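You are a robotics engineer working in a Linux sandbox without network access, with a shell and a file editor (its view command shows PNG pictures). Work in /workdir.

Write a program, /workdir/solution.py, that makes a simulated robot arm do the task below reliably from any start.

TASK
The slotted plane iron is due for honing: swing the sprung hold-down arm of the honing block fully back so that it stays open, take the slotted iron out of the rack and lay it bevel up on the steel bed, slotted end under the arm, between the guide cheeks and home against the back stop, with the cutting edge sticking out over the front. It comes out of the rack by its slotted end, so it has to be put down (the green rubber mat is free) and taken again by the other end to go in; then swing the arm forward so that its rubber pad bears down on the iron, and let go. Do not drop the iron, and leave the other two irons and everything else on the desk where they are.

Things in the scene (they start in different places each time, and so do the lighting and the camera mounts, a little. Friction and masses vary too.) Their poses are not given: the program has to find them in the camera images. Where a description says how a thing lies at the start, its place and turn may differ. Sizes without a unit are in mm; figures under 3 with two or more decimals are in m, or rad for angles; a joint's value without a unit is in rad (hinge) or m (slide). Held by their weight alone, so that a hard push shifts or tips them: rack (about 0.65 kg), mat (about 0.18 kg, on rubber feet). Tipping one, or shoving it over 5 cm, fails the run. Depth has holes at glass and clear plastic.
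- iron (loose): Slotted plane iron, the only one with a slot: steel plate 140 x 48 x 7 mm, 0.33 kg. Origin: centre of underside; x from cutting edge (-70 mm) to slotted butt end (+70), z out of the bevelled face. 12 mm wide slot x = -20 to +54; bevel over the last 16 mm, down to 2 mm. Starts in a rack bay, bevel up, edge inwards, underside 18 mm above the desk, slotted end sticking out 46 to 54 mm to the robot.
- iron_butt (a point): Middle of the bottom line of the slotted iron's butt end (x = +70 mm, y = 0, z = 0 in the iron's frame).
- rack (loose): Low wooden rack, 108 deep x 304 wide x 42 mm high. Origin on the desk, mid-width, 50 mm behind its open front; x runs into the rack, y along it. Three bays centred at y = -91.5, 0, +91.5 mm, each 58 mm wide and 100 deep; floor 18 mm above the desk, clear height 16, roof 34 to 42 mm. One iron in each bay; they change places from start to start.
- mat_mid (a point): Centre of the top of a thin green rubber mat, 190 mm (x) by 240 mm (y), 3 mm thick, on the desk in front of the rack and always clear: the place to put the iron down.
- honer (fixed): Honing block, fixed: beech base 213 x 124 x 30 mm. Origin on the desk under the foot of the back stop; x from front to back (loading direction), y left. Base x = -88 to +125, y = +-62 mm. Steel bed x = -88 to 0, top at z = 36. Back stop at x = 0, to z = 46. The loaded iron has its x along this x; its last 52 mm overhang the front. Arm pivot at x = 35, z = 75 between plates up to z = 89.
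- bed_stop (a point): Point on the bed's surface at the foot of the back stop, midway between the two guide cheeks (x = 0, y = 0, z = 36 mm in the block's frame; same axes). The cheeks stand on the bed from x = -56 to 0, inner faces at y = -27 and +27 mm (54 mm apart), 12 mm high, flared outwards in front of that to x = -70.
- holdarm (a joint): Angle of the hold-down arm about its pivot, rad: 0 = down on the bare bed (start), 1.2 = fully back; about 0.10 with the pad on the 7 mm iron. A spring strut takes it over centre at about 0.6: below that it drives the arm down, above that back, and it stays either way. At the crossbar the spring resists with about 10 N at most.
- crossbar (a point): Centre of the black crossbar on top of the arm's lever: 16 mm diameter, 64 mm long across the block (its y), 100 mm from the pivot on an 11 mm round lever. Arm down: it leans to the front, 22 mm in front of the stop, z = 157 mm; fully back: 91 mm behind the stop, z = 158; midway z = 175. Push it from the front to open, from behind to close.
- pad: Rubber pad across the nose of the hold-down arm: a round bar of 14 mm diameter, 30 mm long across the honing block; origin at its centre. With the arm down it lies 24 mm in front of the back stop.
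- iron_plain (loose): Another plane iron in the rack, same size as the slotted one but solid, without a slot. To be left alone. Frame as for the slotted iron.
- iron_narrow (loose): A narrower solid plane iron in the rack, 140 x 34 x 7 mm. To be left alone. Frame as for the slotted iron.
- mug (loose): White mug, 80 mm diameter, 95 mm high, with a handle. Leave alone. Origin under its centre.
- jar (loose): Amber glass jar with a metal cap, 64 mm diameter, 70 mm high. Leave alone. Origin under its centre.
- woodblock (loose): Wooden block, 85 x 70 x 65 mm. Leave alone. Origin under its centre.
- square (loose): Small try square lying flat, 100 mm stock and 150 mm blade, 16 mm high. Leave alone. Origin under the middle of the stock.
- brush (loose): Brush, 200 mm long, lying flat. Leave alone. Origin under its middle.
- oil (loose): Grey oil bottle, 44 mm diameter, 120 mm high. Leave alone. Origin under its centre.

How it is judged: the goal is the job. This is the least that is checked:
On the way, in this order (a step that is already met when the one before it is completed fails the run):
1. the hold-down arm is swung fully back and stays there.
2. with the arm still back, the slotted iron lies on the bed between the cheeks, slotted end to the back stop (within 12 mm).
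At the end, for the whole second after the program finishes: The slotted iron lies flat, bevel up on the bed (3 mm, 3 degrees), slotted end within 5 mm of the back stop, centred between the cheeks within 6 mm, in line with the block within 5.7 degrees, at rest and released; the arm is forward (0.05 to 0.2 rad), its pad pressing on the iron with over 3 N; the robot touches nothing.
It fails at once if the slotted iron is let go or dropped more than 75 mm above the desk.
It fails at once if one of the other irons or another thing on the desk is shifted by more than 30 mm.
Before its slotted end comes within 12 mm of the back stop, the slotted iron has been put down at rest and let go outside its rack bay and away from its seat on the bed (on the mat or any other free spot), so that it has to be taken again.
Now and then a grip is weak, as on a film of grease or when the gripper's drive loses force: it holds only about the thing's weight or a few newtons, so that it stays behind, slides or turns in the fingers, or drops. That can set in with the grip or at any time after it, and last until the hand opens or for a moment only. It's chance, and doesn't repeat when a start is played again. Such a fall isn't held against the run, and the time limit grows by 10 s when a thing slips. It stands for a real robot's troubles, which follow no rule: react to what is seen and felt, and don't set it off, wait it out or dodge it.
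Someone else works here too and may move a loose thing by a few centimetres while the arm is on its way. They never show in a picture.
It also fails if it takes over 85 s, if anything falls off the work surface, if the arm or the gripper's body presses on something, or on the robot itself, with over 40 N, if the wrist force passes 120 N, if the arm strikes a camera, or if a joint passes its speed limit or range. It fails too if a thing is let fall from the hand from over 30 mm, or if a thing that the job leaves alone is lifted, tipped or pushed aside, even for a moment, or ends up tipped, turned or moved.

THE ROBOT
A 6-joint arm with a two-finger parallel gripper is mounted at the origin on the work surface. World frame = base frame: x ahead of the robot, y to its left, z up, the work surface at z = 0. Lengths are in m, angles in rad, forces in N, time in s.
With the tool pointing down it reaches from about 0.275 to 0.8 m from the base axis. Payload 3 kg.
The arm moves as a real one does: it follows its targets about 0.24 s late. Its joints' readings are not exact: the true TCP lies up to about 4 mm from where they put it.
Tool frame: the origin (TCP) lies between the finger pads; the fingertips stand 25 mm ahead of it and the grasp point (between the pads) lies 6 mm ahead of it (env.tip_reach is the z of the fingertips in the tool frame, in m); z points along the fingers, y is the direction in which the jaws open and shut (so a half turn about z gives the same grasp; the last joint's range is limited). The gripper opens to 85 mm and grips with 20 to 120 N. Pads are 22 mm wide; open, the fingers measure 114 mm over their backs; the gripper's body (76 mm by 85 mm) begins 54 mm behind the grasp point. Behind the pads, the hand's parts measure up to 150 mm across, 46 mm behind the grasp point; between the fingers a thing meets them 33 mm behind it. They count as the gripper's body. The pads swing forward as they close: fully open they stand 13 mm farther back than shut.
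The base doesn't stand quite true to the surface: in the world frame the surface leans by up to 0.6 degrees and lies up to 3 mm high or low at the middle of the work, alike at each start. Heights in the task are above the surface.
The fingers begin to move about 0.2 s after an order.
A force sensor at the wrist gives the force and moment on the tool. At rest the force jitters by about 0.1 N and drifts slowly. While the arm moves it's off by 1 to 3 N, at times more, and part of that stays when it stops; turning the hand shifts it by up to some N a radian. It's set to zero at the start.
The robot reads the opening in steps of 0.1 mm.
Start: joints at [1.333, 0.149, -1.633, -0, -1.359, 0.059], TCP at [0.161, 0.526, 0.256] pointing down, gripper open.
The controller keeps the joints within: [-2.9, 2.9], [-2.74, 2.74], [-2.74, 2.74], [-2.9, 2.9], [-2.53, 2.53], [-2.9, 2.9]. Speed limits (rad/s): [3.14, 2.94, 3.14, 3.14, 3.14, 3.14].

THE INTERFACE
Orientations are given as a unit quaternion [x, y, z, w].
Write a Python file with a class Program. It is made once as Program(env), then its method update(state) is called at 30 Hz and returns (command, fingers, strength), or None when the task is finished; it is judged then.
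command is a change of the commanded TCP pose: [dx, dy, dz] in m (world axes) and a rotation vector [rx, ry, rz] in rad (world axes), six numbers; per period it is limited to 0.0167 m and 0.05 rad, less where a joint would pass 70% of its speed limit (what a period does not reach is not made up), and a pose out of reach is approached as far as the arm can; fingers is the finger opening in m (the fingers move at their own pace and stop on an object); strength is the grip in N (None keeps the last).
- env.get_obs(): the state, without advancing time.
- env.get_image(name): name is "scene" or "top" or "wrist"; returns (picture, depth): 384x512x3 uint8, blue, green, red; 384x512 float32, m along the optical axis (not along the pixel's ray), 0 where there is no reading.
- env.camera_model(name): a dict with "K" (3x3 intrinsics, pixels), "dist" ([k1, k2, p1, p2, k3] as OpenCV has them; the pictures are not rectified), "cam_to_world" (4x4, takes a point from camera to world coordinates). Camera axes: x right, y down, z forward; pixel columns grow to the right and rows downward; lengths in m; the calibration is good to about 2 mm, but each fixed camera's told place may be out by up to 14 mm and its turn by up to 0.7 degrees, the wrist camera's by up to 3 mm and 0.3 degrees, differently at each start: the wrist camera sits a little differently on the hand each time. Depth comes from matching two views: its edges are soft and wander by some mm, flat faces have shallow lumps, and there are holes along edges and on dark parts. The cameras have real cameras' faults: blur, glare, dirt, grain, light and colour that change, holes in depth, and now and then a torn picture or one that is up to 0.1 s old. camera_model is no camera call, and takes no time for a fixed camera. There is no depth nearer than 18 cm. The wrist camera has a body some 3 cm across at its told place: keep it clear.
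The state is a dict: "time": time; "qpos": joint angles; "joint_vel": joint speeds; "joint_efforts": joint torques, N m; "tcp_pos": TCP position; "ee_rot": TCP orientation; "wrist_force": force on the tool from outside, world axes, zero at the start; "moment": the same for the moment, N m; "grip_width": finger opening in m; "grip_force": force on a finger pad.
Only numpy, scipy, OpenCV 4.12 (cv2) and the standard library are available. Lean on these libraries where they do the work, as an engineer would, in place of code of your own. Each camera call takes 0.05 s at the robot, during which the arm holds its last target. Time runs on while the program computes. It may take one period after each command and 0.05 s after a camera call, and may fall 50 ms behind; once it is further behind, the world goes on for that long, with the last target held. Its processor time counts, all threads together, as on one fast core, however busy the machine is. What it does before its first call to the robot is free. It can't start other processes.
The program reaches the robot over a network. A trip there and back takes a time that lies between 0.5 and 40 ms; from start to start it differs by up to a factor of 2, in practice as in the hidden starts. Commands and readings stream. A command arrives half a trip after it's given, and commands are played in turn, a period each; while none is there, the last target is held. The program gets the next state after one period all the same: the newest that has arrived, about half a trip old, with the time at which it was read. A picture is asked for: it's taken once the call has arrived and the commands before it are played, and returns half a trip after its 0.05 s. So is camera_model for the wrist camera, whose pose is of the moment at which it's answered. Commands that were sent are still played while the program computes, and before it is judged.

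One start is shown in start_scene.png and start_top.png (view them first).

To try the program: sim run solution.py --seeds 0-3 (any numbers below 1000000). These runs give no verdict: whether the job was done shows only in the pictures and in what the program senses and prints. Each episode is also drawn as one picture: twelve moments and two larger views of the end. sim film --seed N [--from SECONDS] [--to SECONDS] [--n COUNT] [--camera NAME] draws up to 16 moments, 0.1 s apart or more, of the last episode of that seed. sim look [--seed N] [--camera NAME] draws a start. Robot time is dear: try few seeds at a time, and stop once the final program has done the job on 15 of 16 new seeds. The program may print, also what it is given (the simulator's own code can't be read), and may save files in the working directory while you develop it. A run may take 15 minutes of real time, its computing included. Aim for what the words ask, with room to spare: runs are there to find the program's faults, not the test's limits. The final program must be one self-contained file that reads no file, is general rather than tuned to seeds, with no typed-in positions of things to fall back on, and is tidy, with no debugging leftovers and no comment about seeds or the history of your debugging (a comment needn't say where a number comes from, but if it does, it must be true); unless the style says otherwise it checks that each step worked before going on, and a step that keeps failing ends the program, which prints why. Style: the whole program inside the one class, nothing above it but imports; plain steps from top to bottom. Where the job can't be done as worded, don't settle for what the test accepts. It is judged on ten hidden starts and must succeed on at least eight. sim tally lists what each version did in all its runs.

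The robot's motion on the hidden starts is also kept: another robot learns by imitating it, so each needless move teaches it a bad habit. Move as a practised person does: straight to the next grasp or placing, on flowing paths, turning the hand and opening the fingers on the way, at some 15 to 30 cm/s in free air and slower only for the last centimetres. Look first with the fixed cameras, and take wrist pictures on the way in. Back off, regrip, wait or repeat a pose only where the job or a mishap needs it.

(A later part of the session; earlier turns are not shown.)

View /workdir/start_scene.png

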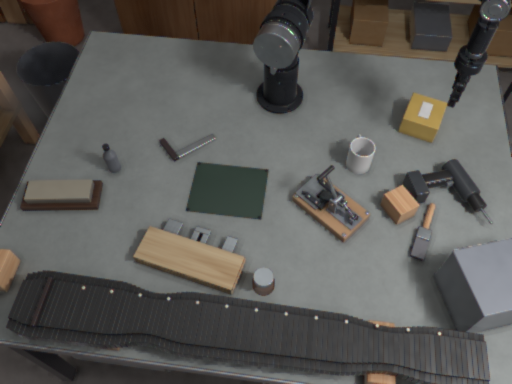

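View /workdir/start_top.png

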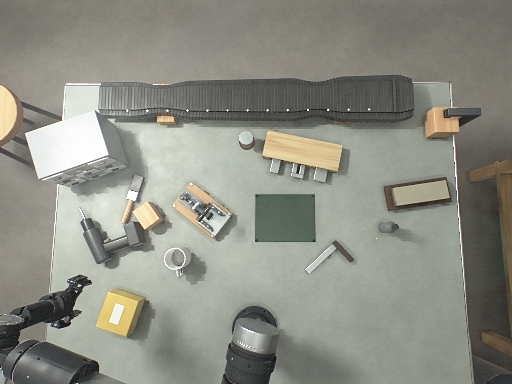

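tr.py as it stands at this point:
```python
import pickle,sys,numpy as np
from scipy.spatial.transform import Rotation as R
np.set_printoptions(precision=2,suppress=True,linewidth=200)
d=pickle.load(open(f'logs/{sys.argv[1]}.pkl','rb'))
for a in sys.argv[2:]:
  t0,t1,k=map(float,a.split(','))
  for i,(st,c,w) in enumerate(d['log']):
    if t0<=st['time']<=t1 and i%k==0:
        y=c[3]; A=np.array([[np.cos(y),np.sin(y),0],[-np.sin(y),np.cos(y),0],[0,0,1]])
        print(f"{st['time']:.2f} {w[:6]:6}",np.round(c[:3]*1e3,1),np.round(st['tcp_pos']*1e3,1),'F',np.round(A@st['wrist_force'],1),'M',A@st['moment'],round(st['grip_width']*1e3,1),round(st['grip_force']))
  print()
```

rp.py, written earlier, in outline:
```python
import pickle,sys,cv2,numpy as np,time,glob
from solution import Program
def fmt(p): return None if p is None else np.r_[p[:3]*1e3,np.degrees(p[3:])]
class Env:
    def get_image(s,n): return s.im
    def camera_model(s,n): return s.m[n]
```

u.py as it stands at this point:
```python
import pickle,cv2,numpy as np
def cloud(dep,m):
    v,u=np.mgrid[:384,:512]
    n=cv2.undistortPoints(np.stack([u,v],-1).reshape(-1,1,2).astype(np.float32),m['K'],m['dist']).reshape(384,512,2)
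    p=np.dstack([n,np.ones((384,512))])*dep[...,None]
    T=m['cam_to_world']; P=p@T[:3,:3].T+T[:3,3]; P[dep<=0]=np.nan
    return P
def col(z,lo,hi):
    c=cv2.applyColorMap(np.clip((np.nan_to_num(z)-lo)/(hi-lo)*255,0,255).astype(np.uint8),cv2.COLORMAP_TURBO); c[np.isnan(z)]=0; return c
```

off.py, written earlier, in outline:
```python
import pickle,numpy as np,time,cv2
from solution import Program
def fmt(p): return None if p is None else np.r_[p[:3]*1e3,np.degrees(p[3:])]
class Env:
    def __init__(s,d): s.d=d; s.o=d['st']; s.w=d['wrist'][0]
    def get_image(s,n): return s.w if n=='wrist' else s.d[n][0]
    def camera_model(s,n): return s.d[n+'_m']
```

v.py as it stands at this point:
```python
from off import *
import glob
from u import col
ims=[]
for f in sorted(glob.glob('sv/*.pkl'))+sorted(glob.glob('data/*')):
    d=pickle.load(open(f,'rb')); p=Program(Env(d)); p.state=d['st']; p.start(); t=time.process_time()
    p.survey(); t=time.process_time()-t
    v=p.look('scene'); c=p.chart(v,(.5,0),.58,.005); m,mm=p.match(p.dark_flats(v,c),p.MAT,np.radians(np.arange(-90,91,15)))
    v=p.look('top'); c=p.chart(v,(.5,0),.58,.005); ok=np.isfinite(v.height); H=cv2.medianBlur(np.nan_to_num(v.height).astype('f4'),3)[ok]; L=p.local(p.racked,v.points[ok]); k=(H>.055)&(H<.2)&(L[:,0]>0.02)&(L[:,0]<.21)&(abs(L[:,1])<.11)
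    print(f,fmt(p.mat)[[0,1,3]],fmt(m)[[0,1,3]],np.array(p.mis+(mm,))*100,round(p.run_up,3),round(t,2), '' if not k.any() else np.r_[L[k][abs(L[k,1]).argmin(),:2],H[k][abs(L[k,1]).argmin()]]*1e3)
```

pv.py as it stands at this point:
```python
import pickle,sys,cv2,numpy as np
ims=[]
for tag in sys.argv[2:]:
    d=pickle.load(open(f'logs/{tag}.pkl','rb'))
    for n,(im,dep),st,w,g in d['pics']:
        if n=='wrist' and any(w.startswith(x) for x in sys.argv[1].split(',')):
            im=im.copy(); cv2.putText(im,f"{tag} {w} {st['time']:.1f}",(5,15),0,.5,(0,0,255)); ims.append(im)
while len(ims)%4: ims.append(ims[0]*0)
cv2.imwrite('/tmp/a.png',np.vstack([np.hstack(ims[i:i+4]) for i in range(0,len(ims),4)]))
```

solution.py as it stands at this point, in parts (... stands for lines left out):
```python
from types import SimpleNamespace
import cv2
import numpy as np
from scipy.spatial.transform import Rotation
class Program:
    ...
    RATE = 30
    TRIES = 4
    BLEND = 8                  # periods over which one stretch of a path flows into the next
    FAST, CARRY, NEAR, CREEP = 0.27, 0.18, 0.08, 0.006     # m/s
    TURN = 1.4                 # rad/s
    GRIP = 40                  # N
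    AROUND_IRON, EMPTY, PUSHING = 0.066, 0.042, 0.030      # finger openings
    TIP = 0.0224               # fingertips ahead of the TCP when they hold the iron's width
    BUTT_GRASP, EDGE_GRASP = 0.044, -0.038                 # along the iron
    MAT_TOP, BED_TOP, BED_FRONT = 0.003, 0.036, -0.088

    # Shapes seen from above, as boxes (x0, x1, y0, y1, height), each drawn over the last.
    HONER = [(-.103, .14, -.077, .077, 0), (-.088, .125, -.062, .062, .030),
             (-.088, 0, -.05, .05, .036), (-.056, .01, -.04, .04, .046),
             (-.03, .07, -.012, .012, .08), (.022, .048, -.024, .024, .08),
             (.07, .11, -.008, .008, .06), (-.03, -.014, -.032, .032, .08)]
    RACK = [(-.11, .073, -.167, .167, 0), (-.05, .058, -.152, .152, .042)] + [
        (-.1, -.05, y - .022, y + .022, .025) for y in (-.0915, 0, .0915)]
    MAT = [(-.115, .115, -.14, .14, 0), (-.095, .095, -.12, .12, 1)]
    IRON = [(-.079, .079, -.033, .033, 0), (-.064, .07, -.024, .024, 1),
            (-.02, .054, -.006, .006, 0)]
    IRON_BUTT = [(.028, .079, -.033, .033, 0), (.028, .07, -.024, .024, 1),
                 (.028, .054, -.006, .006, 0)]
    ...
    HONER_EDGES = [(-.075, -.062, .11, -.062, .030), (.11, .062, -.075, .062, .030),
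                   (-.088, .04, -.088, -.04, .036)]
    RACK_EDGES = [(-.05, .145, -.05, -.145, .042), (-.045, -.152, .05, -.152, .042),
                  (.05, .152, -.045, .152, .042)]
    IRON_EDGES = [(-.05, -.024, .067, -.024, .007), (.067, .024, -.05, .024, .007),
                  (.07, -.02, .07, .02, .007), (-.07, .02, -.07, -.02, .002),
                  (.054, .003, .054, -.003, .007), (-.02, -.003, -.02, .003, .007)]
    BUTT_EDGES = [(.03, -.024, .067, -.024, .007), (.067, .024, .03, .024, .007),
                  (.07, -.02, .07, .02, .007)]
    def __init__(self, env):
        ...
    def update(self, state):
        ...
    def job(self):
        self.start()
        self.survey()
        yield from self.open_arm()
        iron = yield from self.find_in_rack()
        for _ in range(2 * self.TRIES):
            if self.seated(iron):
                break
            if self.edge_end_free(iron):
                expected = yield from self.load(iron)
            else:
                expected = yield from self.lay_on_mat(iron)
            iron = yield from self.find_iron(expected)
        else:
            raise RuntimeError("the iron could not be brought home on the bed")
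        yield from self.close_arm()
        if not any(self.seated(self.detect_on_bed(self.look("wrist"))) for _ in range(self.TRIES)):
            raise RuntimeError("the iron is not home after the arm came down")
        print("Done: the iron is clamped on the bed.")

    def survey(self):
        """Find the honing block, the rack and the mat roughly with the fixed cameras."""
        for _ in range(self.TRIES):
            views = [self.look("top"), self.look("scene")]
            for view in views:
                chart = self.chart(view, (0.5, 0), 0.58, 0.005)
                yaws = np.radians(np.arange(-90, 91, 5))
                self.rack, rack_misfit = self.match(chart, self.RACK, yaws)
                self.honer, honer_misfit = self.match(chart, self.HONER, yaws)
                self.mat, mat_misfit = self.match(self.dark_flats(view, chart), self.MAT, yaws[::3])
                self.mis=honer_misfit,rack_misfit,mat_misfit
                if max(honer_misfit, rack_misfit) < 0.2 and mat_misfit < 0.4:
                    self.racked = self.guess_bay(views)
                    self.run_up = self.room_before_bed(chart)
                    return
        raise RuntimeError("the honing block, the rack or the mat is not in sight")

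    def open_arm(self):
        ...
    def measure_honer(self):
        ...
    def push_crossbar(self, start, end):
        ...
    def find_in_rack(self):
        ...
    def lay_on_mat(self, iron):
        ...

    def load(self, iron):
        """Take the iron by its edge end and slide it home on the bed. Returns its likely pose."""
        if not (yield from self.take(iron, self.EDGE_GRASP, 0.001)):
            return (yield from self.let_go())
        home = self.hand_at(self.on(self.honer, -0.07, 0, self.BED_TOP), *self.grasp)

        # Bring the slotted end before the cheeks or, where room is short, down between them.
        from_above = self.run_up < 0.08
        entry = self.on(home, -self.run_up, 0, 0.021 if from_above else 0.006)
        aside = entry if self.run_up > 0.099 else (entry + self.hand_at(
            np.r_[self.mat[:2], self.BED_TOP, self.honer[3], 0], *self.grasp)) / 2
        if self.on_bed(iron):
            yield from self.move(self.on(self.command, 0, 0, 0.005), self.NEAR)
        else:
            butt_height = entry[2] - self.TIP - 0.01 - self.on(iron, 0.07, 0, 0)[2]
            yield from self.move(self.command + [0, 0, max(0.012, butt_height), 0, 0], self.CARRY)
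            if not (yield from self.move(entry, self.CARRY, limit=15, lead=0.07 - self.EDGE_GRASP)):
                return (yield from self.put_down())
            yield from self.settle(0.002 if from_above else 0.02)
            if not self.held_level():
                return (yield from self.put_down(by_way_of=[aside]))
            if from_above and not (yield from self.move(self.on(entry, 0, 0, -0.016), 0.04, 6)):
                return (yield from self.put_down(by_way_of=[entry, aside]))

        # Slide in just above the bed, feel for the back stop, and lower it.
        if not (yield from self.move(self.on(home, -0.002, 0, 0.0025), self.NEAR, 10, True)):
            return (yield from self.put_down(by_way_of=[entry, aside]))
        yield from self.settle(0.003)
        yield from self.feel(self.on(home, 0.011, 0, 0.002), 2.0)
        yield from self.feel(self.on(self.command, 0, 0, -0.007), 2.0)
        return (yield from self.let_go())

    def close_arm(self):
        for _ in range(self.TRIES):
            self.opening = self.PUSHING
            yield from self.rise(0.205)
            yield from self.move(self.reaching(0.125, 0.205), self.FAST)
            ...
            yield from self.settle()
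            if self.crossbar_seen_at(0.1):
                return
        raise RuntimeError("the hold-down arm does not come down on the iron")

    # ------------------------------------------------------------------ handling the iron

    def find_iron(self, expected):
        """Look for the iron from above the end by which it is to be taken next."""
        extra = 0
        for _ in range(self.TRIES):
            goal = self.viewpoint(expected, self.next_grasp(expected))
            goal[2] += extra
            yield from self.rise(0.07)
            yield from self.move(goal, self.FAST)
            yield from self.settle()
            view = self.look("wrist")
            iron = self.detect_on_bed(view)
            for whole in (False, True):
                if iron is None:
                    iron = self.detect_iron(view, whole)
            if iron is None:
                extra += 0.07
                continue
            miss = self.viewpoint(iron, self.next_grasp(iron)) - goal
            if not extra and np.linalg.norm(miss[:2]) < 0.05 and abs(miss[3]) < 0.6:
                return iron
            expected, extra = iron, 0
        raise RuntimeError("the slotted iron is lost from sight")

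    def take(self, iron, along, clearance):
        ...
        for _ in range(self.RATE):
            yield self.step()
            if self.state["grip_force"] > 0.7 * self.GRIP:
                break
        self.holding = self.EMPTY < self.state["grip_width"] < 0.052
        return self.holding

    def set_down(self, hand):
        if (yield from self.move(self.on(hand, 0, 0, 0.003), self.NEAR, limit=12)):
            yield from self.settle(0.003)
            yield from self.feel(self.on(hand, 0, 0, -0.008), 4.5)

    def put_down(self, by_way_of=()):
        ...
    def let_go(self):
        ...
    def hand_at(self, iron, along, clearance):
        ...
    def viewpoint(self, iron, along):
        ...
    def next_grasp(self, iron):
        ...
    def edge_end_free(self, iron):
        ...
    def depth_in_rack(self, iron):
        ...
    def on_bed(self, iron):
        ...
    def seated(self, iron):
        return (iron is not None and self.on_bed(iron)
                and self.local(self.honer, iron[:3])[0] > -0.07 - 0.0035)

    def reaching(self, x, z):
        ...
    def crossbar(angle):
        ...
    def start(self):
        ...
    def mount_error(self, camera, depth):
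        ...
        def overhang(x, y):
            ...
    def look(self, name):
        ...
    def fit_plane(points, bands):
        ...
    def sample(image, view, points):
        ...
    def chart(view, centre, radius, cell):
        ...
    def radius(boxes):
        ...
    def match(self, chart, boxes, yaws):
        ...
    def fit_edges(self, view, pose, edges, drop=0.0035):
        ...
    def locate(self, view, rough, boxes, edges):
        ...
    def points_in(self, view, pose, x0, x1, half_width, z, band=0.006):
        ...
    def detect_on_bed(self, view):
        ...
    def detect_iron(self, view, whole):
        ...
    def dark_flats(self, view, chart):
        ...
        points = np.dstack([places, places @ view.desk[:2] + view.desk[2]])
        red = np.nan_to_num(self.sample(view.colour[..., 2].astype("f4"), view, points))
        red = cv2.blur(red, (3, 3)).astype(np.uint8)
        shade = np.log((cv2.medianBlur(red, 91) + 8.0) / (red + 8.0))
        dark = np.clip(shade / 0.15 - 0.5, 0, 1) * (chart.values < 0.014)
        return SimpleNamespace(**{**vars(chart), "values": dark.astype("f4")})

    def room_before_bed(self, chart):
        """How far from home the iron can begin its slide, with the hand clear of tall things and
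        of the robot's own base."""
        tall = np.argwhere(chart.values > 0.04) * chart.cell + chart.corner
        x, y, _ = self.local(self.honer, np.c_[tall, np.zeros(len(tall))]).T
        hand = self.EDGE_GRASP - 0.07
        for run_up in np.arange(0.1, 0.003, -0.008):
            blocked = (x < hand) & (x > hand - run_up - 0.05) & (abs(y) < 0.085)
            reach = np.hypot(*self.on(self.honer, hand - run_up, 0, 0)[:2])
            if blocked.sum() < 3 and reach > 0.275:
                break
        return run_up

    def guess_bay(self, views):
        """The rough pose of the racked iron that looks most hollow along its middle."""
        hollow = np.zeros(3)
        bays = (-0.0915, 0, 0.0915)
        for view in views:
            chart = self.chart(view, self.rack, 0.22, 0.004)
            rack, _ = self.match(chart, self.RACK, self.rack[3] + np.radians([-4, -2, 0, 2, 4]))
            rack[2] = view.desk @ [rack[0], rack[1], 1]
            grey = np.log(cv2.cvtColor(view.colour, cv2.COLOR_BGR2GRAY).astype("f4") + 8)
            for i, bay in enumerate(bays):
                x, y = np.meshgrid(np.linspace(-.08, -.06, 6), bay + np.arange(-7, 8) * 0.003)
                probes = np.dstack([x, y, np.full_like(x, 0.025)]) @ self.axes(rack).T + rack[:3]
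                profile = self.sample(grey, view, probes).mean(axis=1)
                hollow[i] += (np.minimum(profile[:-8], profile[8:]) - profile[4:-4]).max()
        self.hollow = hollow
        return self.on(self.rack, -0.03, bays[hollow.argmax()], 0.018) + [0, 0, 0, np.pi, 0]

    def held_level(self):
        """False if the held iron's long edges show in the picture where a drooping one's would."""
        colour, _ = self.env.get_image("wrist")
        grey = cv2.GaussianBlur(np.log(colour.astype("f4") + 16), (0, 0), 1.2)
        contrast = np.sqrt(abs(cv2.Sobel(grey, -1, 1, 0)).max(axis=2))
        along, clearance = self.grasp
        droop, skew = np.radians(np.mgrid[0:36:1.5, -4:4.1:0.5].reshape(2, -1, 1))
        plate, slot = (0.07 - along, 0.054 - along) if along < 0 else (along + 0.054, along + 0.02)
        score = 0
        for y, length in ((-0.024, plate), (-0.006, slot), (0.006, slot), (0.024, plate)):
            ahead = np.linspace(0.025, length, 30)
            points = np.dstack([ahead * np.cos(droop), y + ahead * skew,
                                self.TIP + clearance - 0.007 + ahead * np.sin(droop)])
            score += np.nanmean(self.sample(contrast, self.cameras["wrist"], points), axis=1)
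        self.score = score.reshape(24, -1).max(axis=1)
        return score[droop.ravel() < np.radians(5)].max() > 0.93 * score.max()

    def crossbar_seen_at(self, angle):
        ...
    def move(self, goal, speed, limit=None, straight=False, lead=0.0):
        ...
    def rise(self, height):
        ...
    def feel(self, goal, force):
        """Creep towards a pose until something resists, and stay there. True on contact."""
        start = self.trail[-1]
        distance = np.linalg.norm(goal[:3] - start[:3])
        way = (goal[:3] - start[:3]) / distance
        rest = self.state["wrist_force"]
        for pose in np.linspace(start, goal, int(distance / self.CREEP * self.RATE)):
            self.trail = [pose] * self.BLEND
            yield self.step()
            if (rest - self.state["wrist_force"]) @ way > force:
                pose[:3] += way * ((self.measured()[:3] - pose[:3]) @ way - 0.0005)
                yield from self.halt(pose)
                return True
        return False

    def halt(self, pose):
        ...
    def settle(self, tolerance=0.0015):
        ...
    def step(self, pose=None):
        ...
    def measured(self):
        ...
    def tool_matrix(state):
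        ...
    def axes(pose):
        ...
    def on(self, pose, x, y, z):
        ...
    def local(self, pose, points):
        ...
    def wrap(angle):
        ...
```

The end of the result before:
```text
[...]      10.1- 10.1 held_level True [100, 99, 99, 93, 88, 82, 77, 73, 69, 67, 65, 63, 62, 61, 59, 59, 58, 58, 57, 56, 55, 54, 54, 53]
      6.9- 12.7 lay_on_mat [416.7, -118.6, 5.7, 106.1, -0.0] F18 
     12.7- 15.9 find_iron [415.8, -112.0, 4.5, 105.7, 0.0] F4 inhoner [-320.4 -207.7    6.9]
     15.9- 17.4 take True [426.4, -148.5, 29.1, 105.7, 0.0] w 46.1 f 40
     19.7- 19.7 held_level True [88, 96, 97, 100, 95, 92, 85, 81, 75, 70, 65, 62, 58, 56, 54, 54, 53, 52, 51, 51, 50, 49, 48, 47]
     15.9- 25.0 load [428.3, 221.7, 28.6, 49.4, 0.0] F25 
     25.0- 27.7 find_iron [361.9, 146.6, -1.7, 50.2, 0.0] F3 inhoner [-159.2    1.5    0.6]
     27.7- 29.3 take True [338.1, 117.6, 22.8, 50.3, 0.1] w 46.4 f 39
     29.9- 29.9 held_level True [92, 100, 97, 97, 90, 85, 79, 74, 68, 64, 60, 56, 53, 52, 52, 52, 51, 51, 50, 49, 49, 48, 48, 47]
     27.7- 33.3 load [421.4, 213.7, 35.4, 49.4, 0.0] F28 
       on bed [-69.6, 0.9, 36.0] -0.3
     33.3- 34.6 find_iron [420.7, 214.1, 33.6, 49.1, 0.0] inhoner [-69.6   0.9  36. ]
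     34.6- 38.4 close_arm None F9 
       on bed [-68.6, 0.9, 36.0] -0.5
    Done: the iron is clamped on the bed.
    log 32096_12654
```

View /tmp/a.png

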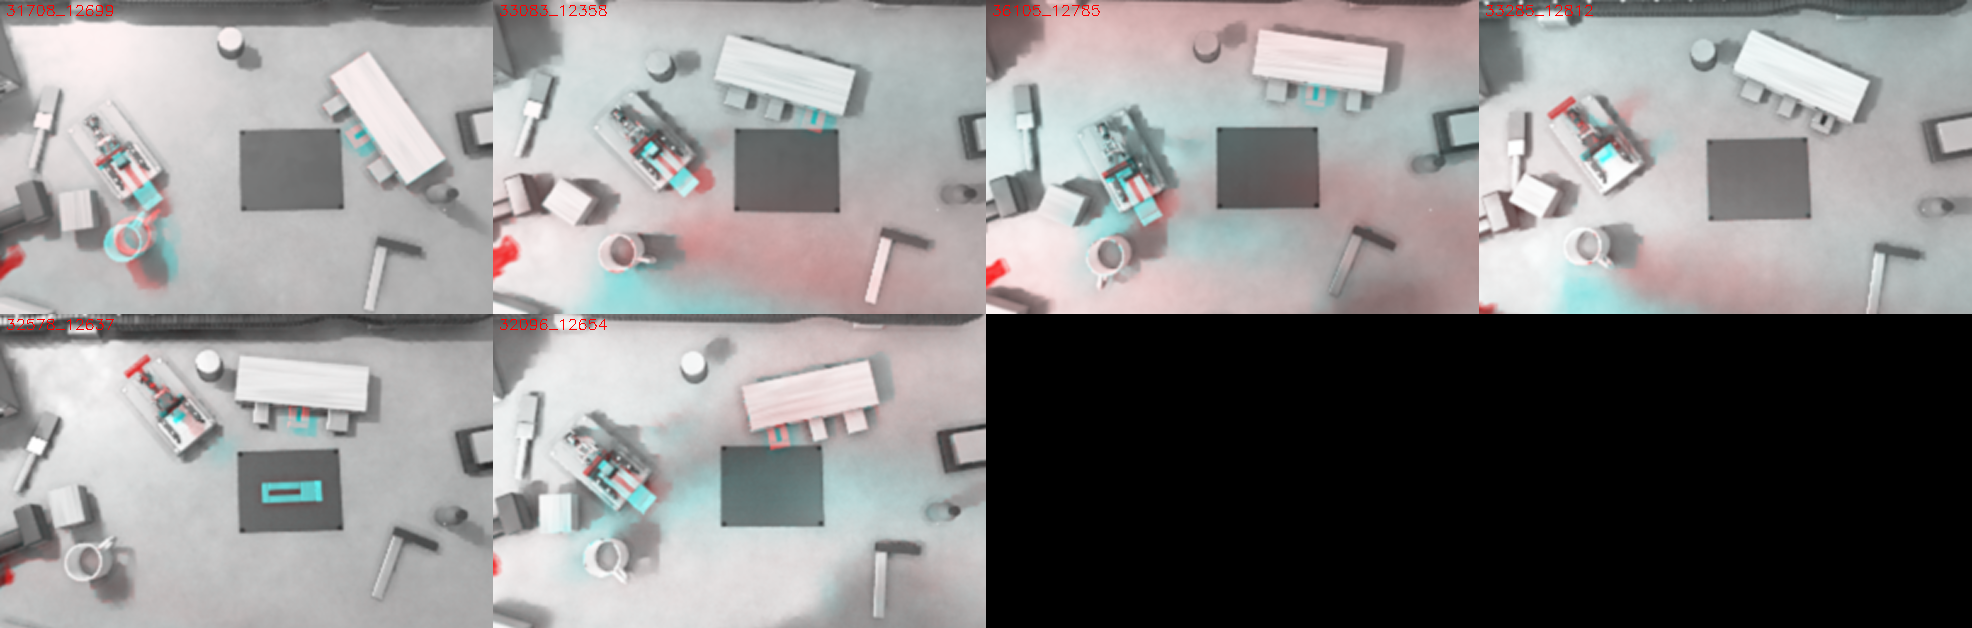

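```bash
cd /workdir; python3 tr.py 31708_12699 19.8,23.8,3; cat > v.py <<'E'
from rp import *
from u import col
import off
ims=[]
d,p=load('31708_12699')
for i in (1,-2):
    n,im,st,w,g=d['pics'][i]; p.env.im=im; v=p.look(n); c=p.chart(v,(.5,0),.58,.005); h,_=p.match(c,p.HONER,np.radians(np.arange(20,60,1.))); print(n,fmt(h))
    L=p.local(h,v.points.reshape(-1,3)); H=v.height.ravel(); ok=np.isfinite(H); L=L[ok];H=H[ok]
    G=np.zeros((100,80)); i=((.1-L[:,0])/.004).astype(int); j=((.16-L[:,1])/.004).astype(int); ok=(i>=0)&(i<100)&(j>=0)&(j<80); np.maximum.at(G,(i[ok],j[ok]),H[ok]); o=cv2.resize(col(G,0,.12),None,fx=8,fy=8,interpolation=0)
    cv2.rectangle(o,(320-48,200),(320+48,480),(255,255,255)); cv2.rectangle(o,(320-140,416-25),(320+140,416+25),(255,255,255)); ims.append(o)
cv2.imwrite('/tmp/b.png',np.hstack(ims))
E
python3 v.py; python3 pv.py measure,held,find_iron 31708_12699 36105_12785
```

View /tmp/b.png

View /tmp/a.png

```text
19.87 load   [374.3 142.6  75.3] [378.4  91.3  75.1] F [-0.5 -0.6 -3.2] M [0.01 0.13 0.01] 46.1 41
19.97 load   [372.8 160.9  75.8] [376.7 109.4  76.2] F [-0.6 -0.8 -2.3] M [0.01 0.12 0.01] 46.1 41
20.07 load   [371.2 179.3  76.2] [375.2 127.6  77. ] F [ 0.  -1.3 -2.7] M [0.   0.12 0.01] 46.1 41
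20.17 load   [369.8 197.   76.6] [373.6 145.9  77.4] F [ 0.6 -0.3 -2.3] M [-0.    0.12  0.01] 46.1 41
20.27 load   [369.  208.5  76.9] [372.  164.1  78. ] F [-0.  -0.8 -2.3] M [0.01 0.11 0.02] 46.1 41
20.37 load   [368.6 213.1  77. ] [370.6 181.8  78.5] F [  0.5 -10.1  -1.5] M [-1.41  0.1   0.27] 46.1 42
20.47 load   [368.6 213.1  77. ] [369.2 196.4  78.8] F [ 0.1 -1.2 -2.4] M [-0.06  0.07  0.04] 46.1 42
20.57 load   [368.6 213.1  77. ] [368.2 205.8  78.9] F [ 0.2 -0.7 -2.6] M [-0.04  0.07  0.03] 46.1 42
20.67 load   [368.6 213.1  77. ] [367.8 210.4  78.7] F [ 0.1 -1.3 -2.6] M [-0.07  0.09  0.03] 46.1 42
20.77 load   [368.6 213.1  76.9] [368.  212.2  78.2] F [ 0.4 -1.2 -2.5] M [-0.08  0.11  0.03] 46.1 42
20.93 load   [368.6 213.1  75.4] [368.2 213.1  77.6] F [-0.2 -1.4 -2.6] M [-0.08  0.11  0.03] 46.1 42
21.03 load   [368.6 213.1  72.4] [368.2 213.3  77.4] F [-0.1 -1.4 -2.3] M [-0.09  0.1   0.03] 46.1 42
21.13 load   [368.6 213.1  68.4] [367.9 213.2  76.6] F [-0.1 -1.8 -2.6] M [-0.12  0.09  0.04] 46.1 42
21.23 load   [368.7 213.2  64.4] [367.3 212.9  74.9] F [-0.1 -1.5 -2.5] M [-0.08  0.17  0.03] 46.1 42
21.33 load   [369.4 213.6  60.9] [368.8 213.8  72.4] F [-0.1 -0.6 -2.3] M [0.01 0.09 0.01] 46.1 42
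21.43 load   [369.9 214.1  59. ] [370.1 214.5  69.4] F [-0.1 -0.8 -2.4] M [0.01 0.11 0.01] 46.1 42
21.53 load   [370.2 214.3  58.5] [370.9 215.   66. ] F [-0.2 -0.8 -2.9] M [0.01 0.12 0.01] 46.1 42
21.63 load   [370.2 214.3  58.5] [371.3 215.2  63.1] F [ 0.  -0.9 -2.8] M [0.01 0.12 0.02] 46.1 42
21.73 load   [370.2 214.3  58.5] [371.4 215.3  61.3] F [ 0.1 -1.1 -2.4] M [0.02 0.07 0.02] 46.1 42
21.83 feel   [370.6 214.6  58.5] [370.8 214.9  60.1] F [-0.  -0.7 -2.6] M [0.01 0.13 0.01] 46.1 42
21.93 feel   [371.1 214.9  58.5] [370.5 214.7  59.5] F [-0.  -0.7 -2.5] M [0.01 0.13 0.01] 46.1 42
22.03 feel   [371.5 215.3  58.5] [370.5 214.7  59.3] F [-0.  -0.8 -2.3] M [0.01 0.08 0.01] 46.1 42
22.13 feel   [372.  215.6  58.4] [370.3 214.6  58.7] F [ 0.2 -0.8 -2. ] M [-0.    0.05  0.01] 46.1 42
22.23 feel   [372.5 216.   58.4] [370.1 214.4  58.1] F [ 0.3 -0.8 -1.7] M [-0.01  0.01  0.01] 46.1 42
22.33 feel   [373.  216.4  58.4] [370.1 214.   57.6] F [0.7 0.3 3.5] M [ 0.11 -0.14  0.06] 46.1 42
22.43 feel   [369.6 213.9  58.6] [370.3 214.2  57.4] F [-1.4 -0.6  5.3] M [-0.14  0.24 -0.01] 46.1 43
22.53 feel   [369.6 213.9  57.9] [371.3 214.8  57.8] F [-0.6 -0.8  2.1] M [-0.09  0.14  0.  ] 46.1 42
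22.63 feel   [369.6 213.9  57.3] [371.3 214.8  57.8] F [-0.5 -0.8  1.7] M [-0.12  0.08 -0.  ] 46.1 42
22.73 feel   [369.6 213.9  56.7] [371.3 214.8  57.8] F [-0.4 -0.9  1.7] M [-0.12  0.09 -0.  ] 46.1 42
22.83 feel   [369.6 213.9  56.1] [371.4 214.9  57.8] F [-0.9 -0.8  2. ] M [-0.08  0.18 -0.  ] 46.1 42
22.93 feel   [369.6 213.9  55.5] [371.3 214.9  57.6] F [ 1.  -1.1  2.7] M [-0.17 -0.2   0.03] 46.1 42
23.03 feel   [369.6 213.9  54.9] [371.  214.7  57.4] F [ 1.3 -0.9  4.2] M [-0.12 -0.31  0.04] 46.1 42
23.13 feel   [369.6 213.9  54.2] [370.9 214.6  57.1] F [ 1.4 -0.8  6.9] M [-0.15 -0.33  0.03] 46.1 43
23.23 load   [369.6 213.9  57.5] [370.9 214.6  56.9] F [-0.2 -0.5  8.7] M [-0.12 -0.09  0.02] 46.1 43
23.33 load   [369.6 213.9  57.5] [370.9 214.6  56.9] F [-0.3 -0.3  9. ] M [-0.13 -0.09  0.01] 46.1 43
23.43 load   [369.6 213.9  57.5] [371.1 214.7  57.3] F [ 0.6 -1.   1.6] M [-0.16 -0.12  0.01] 47.5 11
23.53 find_i [369.6 213.9  62.6] [371.  215.1  57.7] F [-0.2 -0.7  0.2] M [0.03 0.   0.01] 61.7 0
23.63 find_i [369.6 213.9  77.4] [371.1 215.2  58.1] F [ 0.4 -1.1 -0.1] M [ 0.02 -0.01  0.01] 66.0 0
23.73 find_i [369.6 213.9 101.5] [369.7 214.3  60.5] F [ 0.  -1.1 -0.4] M [ 0.   -0.01  0.01] 66.0 0

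top [450. 285.   0.  37.   0.]
top [450. 285.   0.  37.   0.]
```

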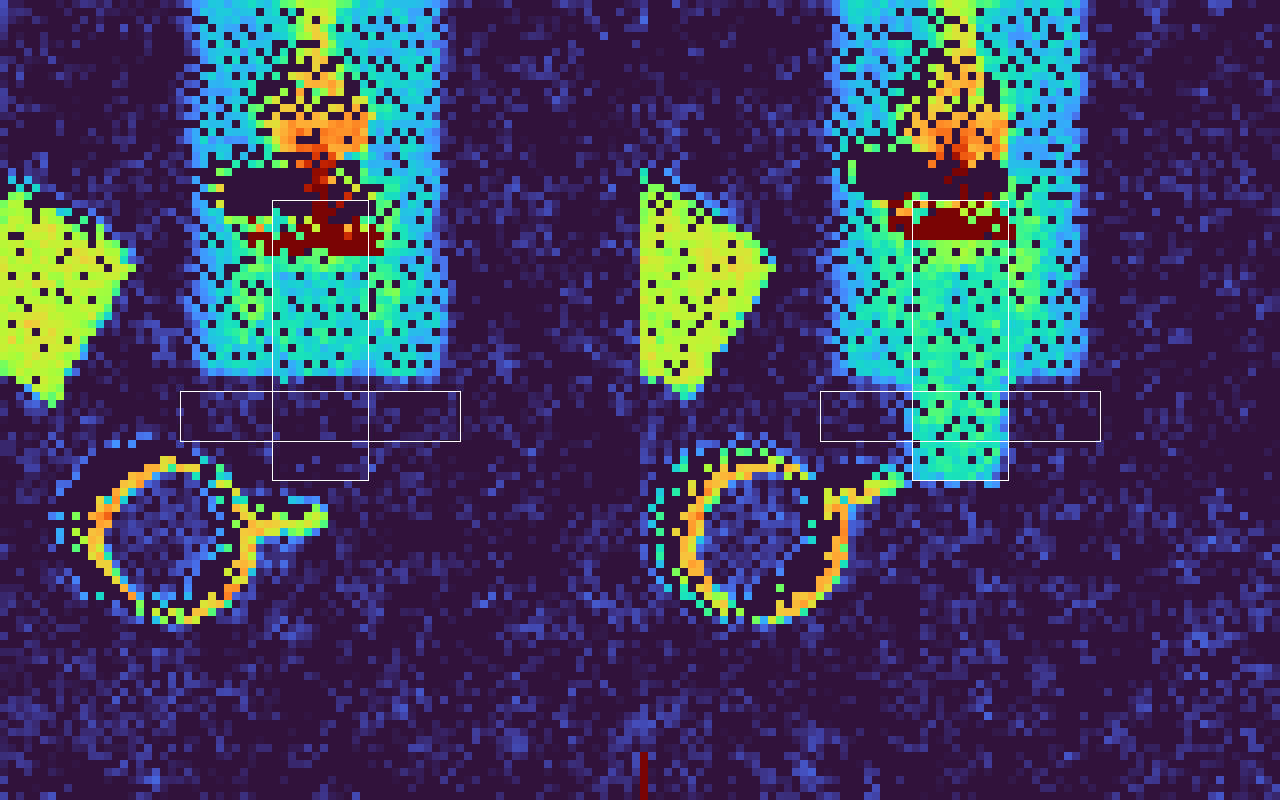

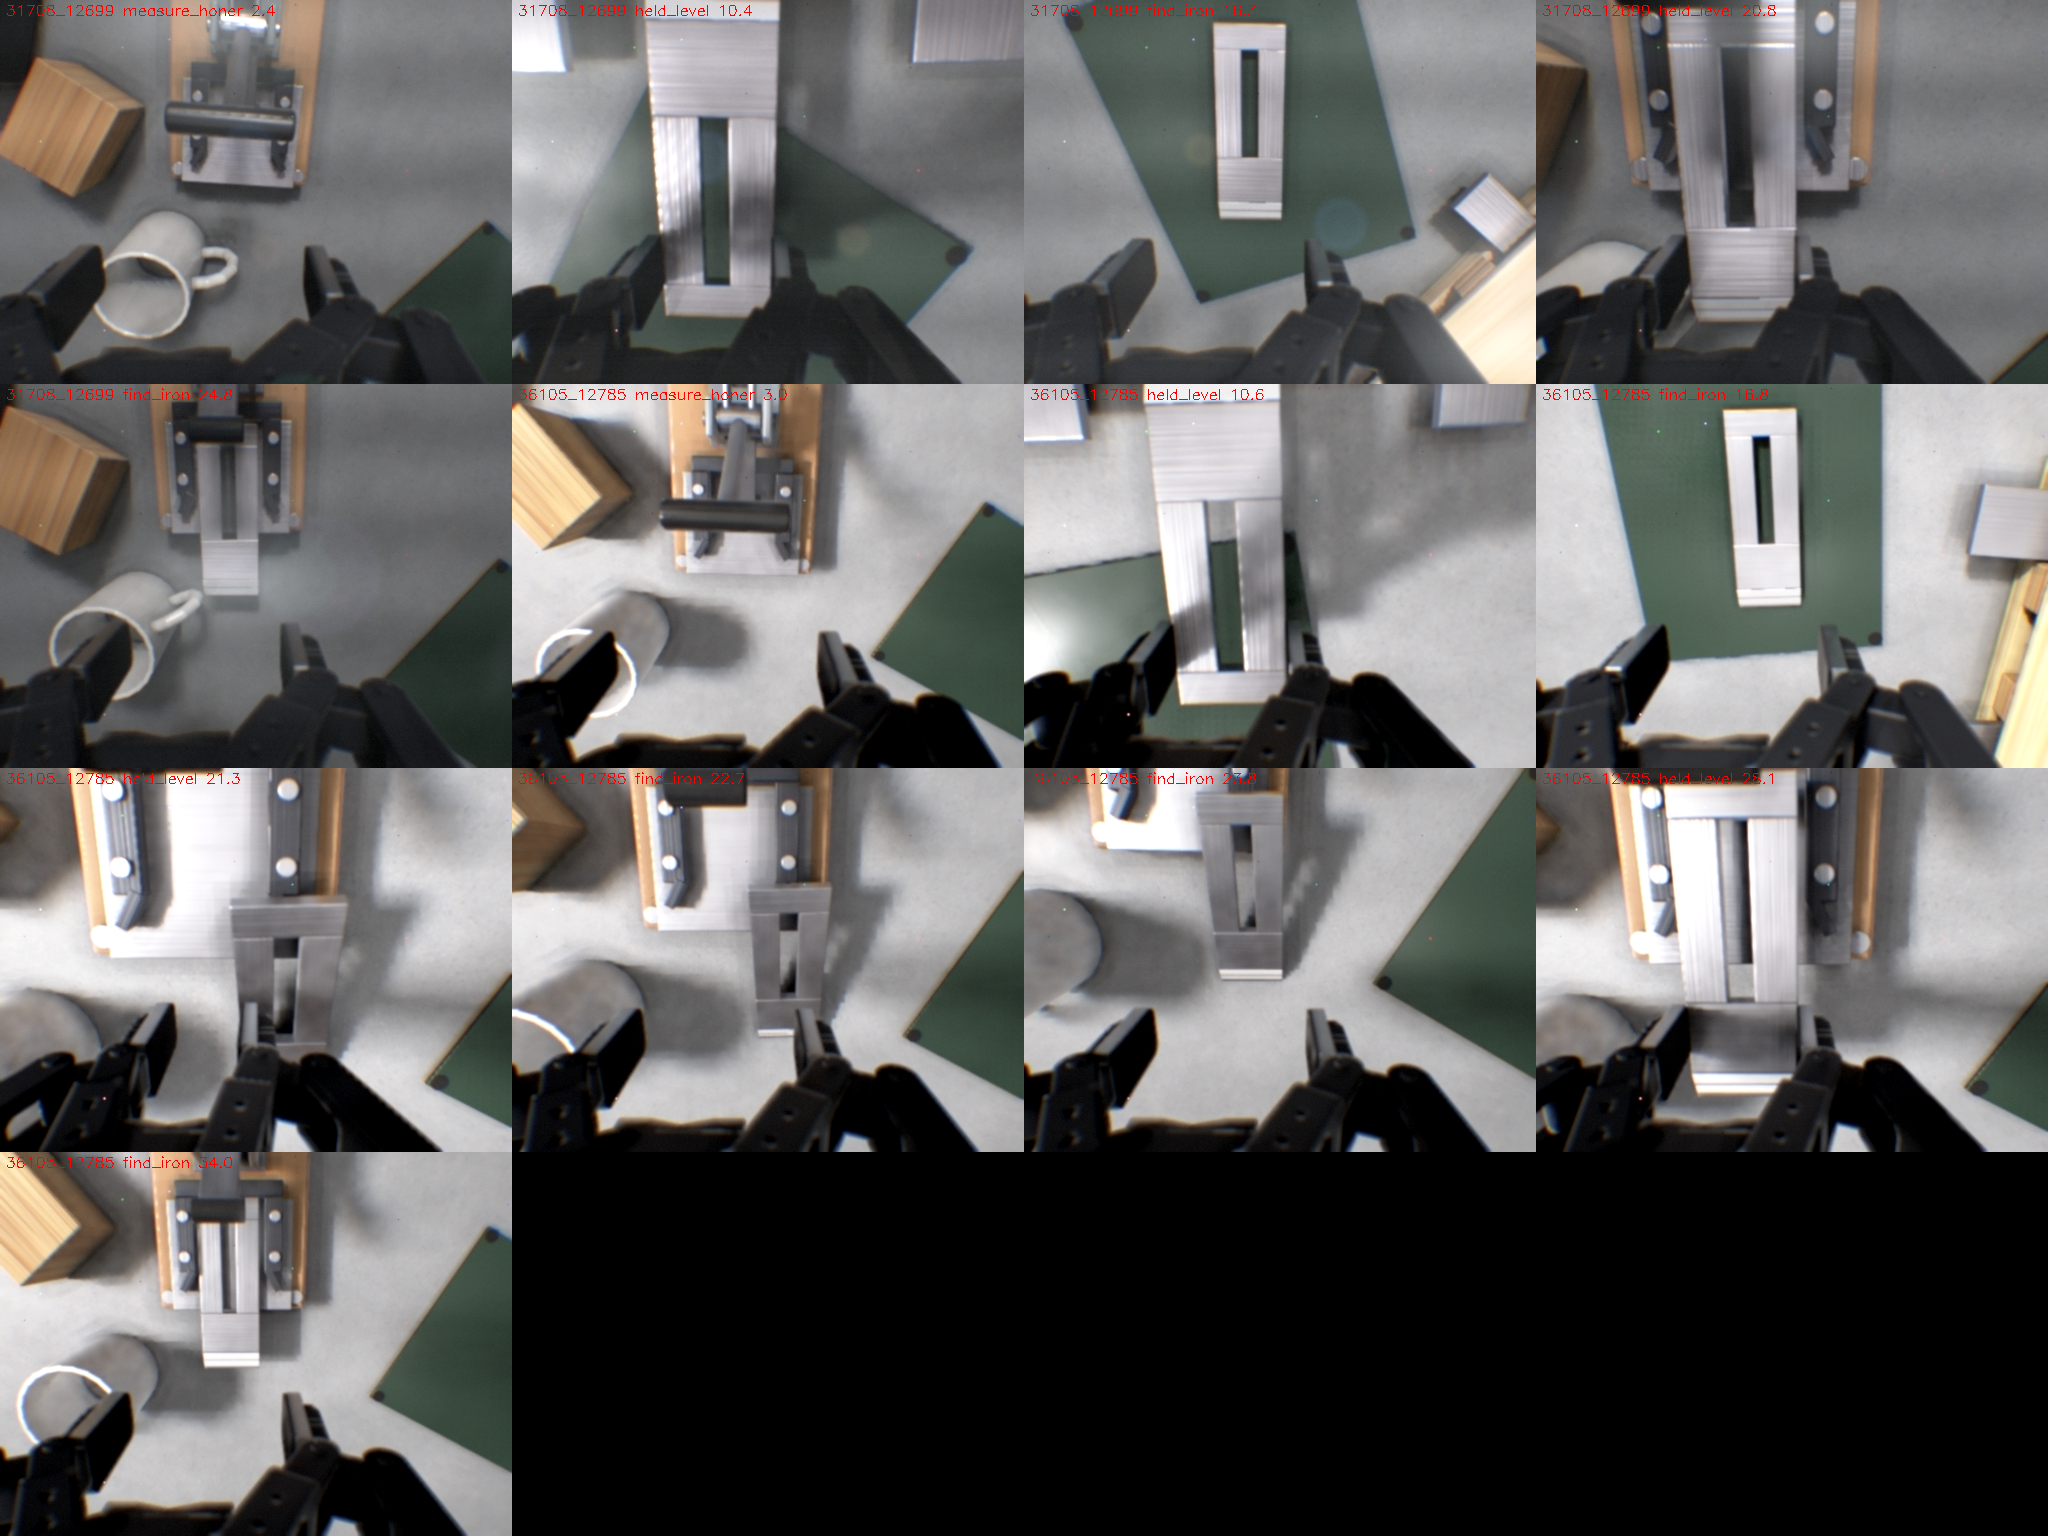

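```bash
cd /workdir; python3 - <<'E'
s=open('solution.py').read()
def rep(a,b,new):
    global s
    i=s.index(a); j=s.index(b,i); s=s[:i]+new+s[j:]
s=s.replace("self.run_up = self.room_before_bed(chart)","self.clutter = self.clutter_around_block(view)")
rep("    def room_before_bed","    def guess_bay",'''    def clutter_around_block(self, view):
        """Points (x, y, height) on the tall things near the block, in the block's frame."""
        height = cv2.medianBlur(np.nan_to_num(view.height).astype("f4"), 3)
        x, y, _ = np.moveaxis(self.local(self.honer, view.points), -1, 0)
        block = (x > self.BED_FRONT - 0.012) & (abs(y) < 0.075)
        tall = (height > 0.033) & (height < 0.14) & (x < 0.05) & (np.hypot(x, y) < 0.4) & ~block
        return np.c_[x[tall], y[tall], height[tall]]

''')
rep("        # Bring the slotted end before","        yield from self.feel(self.on(self.command, 0, 0, -0.007",'''        # Bring the slotted end before the cheeks or, where room is short, down between them.
        if self.on_bed(iron):
            retreat = []
            yield from self.move(self.on(self.command, 0, 0, 0.005), self.NEAR)
        else:
            path = self.way_to_bed(iron, home)
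            entry = path[-1]
            from_above = entry[2] > home[2] + 0.012
            retreat = [*path[:0:-1], (path[0] + path[1]) / 2] if from_above else [entry]
            yield from self.move(path[0], self.CARRY)
            for pose in path[1:]:
                if not (yield from self.move(pose, self.CARRY, limit=15, lead=self.LEAD)):
                    return (yield from self.put_down(retreat[-1:] if from_above else []))
            yield from self.settle(0.002 if from_above else 0.02)
            if not self.held_level():
                return (yield from self.put_down(retreat))
            if from_above and not (yield from self.move(self.on(entry, 0, 0, -0.016), 0.04, 6)):
                return (yield from self.put_down(retreat))

        # Slide in just above the bed, feel for the back stop, and lower it.
        near_home = self.on(home, -0.002, 0, 0.003)
        if not (yield from self.move(near_home, self.NEAR, limit=10, straight=True)):
            return (yield from self.put_down(retreat) if retreat else self.let_go())
        yield from self.settle(0.003)
        yield from self.feel(self.on(near_home, 0.013, 0, 0), 2.0)
''')
s=s.replace("self.on(self.command, 0, 0, -0.007), 2.0)","self.on(self.command, 0, 0, -0.009), 2.0)")
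s=s.replace("    MAT_TOP, BED_TOP","    LEAD = 0.07 - EDGE_GRASP   # from the hand to the slotted end when loading\n    MAT_TOP, BED_TOP")
s=s.replace('''    def set_down(self''','''    def way_to_bed(self, iron, home):
        """The plainest path from here to the bed that keeps clear of the things around it."""
        best = None, -np.inf
        for waypoints in ([(-0.1, 0, 0.006)], [(-0.02, 0, 0.021)], [(-0.004, 0, 0.021)],
                          [(-0.004, -0.06, 0.021), (-0.004, 0, 0.021)]):
            path = [self.on(home, *offset) for offset in waypoints]
            lift = path[0][2] - self.TIP - 0.01 - self.on(iron, 0.07, 0, 0)[2]
            path.insert(0, self.command + [0, 0, max(0.012, lift), 0, 0])
            room = self.clearance(path) if np.hypot(*path[-1][:2]) > 0.275 else -1
            self.room=room,waypoints
            if room > 0.015:
                return path
            if room > best[1]:
                best = path, room
        return best[0]

    def clearance(self, path):
        """The least gap between the clutter and the loaded hand along a path."""
        clutter = self.clutter @ self.axes(self.honer).T + self.honer[:3]
        butts = [self.on(pose, self.LEAD, 0, 0) for pose in path]
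        gap = 1.0
        for butt in np.concatenate([np.linspace(a, b, 16)[1:] for a, b in zip(butts, butts[1:])]):
            x, y, z = self.local(self.on(butt, -self.LEAD, 0, 0), clutter).T
            # The iron, the fingers and their knuckles: middle, half sizes, lowest height.
            for middle, half_x, half_y, low in ((0.038, 0.07, 0.024, -0.03),
                                                (0, 0.014, 0.042, -0.03), (0, 0.018, 0.072, 0.025)):
                outside = np.maximum(0, [abs(x - middle) - half_x, abs(y) - half_y])
                gap = np.hypot(*outside)[z > low].min(initial=gap)
        return gap

    def set_down(self''')
s=s.replace('''            if (rest - self.state["wrist_force"]) @ way > force:
                pose[:3]''','''            resistance = rest - self.state["wrist_force"]
            rubbing = 0.5 * np.linalg.norm(np.cross(resistance, way))
            if resistance @ way > force + rubbing:
                pose[:3]''')
s=s.replace("> -0.07 - 0.0035)","> -0.07 - 0.002)")
s=s.replace('''        return score[droop.ravel() < np.radians(5)].max() > 0.93 * score.max()
''','''        level = score[droop.ravel() < np.radians(5)].max()
        return (level > 0.93 * score.max() and self.state["grip_width"] > self.EMPTY
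                and level > 1.2 * np.median(score))
''').replace("self.score = score.reshape(24, -1).max(axis=1)","self.score = np.r_[score.reshape(24, -1).max(axis=1)[::2], np.median(score)]")
s=s.replace('''"""False if the held iron's long edges show in the picture where a drooping one's would."""''','''"""Whether the held iron's long edges show in the picture where a level one's would."""''')
s=s.replace("iron = yield from self.find_iron(expected)","iron = yield from self.find_iron(expected, iron)")
rep("    def find_iron(","    def take(",'''    def find_iron(self, expected, last_seen):
        """Look for the iron from above the end by which it is to be taken next; failing that,
        from higher up, back along the way it has come."""
        goal = self.viewpoint(expected, self.next_grasp(expected))
        further = [np.r_[goal[:2] + share * (last_seen[:2] - goal[:2]), 0.22, goal[3:]]
                   for share in (0, 0.5, 1)]
        for _ in range(2 * self.TRIES):
            yield from self.rise(0.07)
            yield from self.move(goal, self.FAST)
            yield from self.settle()
            view = self.look("wrist")
            iron = self.detect_on_bed(view)
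            for whole in (False, True):
                if iron is None:
                    iron = self.detect_iron(view, whole)
            if iron is not None:
                goal, here = self.viewpoint(iron, self.next_grasp(iron)), goal
                if np.linalg.norm((goal - here)[:3]) < 0.07 and abs(goal[3] - here[3]) < 0.6:
                    return iron
            elif further:
                goal = further.pop(0)
            else:
                break
        raise RuntimeError("the slotted iron is lost from sight")

''')
open('solution.py','w').write(s)
s=open('wrap.txt').read()
s=s.replace("    find_in_rack=","    load=lambda s: str(getattr(s,'room','')),\n    find_in_rack=")
open('wrap.txt','w').write(s)
E
cat > v.py <<'E'
from off import *
import glob
for f in sorted(glob.glob('sv/*.pkl'))+sorted(glob.glob('data/*')):
    d=pickle.load(open(f,'rb')); p=Program(Env(d)); p.state=d['st']; p.start(); p.survey()
    turn=(p.rack[3]+np.pi-p.honer[3])%(2*np.pi); iron=np.r_[p.mat[:2],.003,p.honer[3]+.4*turn,0]; p.command=p.hand_at(iron,-.038,.001); t=time.process_time()
    path=p.way_to_bed(iron,p.hand_at(p.on(p.honer,-.07,0,.036),-.038,.001)); t=time.process_time()-t
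    if p.room[0]<.04 or len(p.room[1])>1 or p.room[1][0][0]>-.1: print(f,p.room,len(path),round(p.clearance(path),3),len(p.clutter),round(t,3))
E
OMP_NUM_THREADS=1 python3 v.py; for f in logs/*; do OMP_NUM_THREADS=1 python3 rp.py $f 2>&1| grep -E 'True|False' | grep -v butt; done
```

```text
sv/s125.pkl (np.float64(0.045510746225787206), [(-0.02, 0, 0.021)]) 2 0.046 3842 0.006
sv/s128.pkl (np.float64(0.03925231338114857), [(-0.02, 0, 0.021)]) 2 0.039 1085 0.002
sv/s137.pkl (np.float64(0.010541679947055016), [(-0.004, -0.06, 0.021), (-0.004, 0, 0.021)]) 3 0.011 1455 0.008
logs/31708_12699.pkl 10.4 True [ 99 100  90  81  74  70  68  66  63  62  60  58  46]
logs/31877_12599.pkl 10.0 False [ 76  83  91 100  98  91  83  76  71  68  65  63  52]
logs/32096_12654.pkl 10.1 True [100  99  88  77  69  65  62  59  58  57  55  54  44]
logs/32578_12637.pkl 10.3 True [ 98 100  91  82  75  68  63  58  55  53  51  50  46]
logs/32938_12650.pkl 11.3 True [100  96  85  76  67  61  57  54  53  50  49  49  43]
logs/32960_12366.pkl 10.8 True [ 97 100  91  81  75  71  69  67  64  60  53  47  37]
logs/33014_12497.pkl 10.1 True [ 99 100  92  84  77  71  68  66  64  62  61  60  49]
logs/33083_12358.pkl 10.2 True [ 98 100  90  79  71  66  62  59  57  56  51  46  40]
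logs/33285_12812.pkl 10.6 False [ 87  91  91  90  90  89  91  93  95  95  96 100  85]
logs/33457_12740.pkl 10.0 True [100  94  81  71  68  65  65  64  63  62  61  59  45]
logs/34333_12758.pkl 11.1 True [ 94 100  95  86  77  71  68  66  65  60  59  58  52]
logs/34342_12452.pkl 9.9 True [100  90  80  74  71  70  69  68  66  64  63  62  44]
logs/34666_12733.pkl 10.2 False [ 66  71  75  81  90  98 100  96  89  84  80  77  53]
logs/34765_12612.pkl 10.6 True [ 97 100  96  90  83  78  73  72  72  71  71  72  52]
logs/36105_12785.pkl 10.6 True [100  97  86  75  68  63  59  56  53  48  46  45  38]
```

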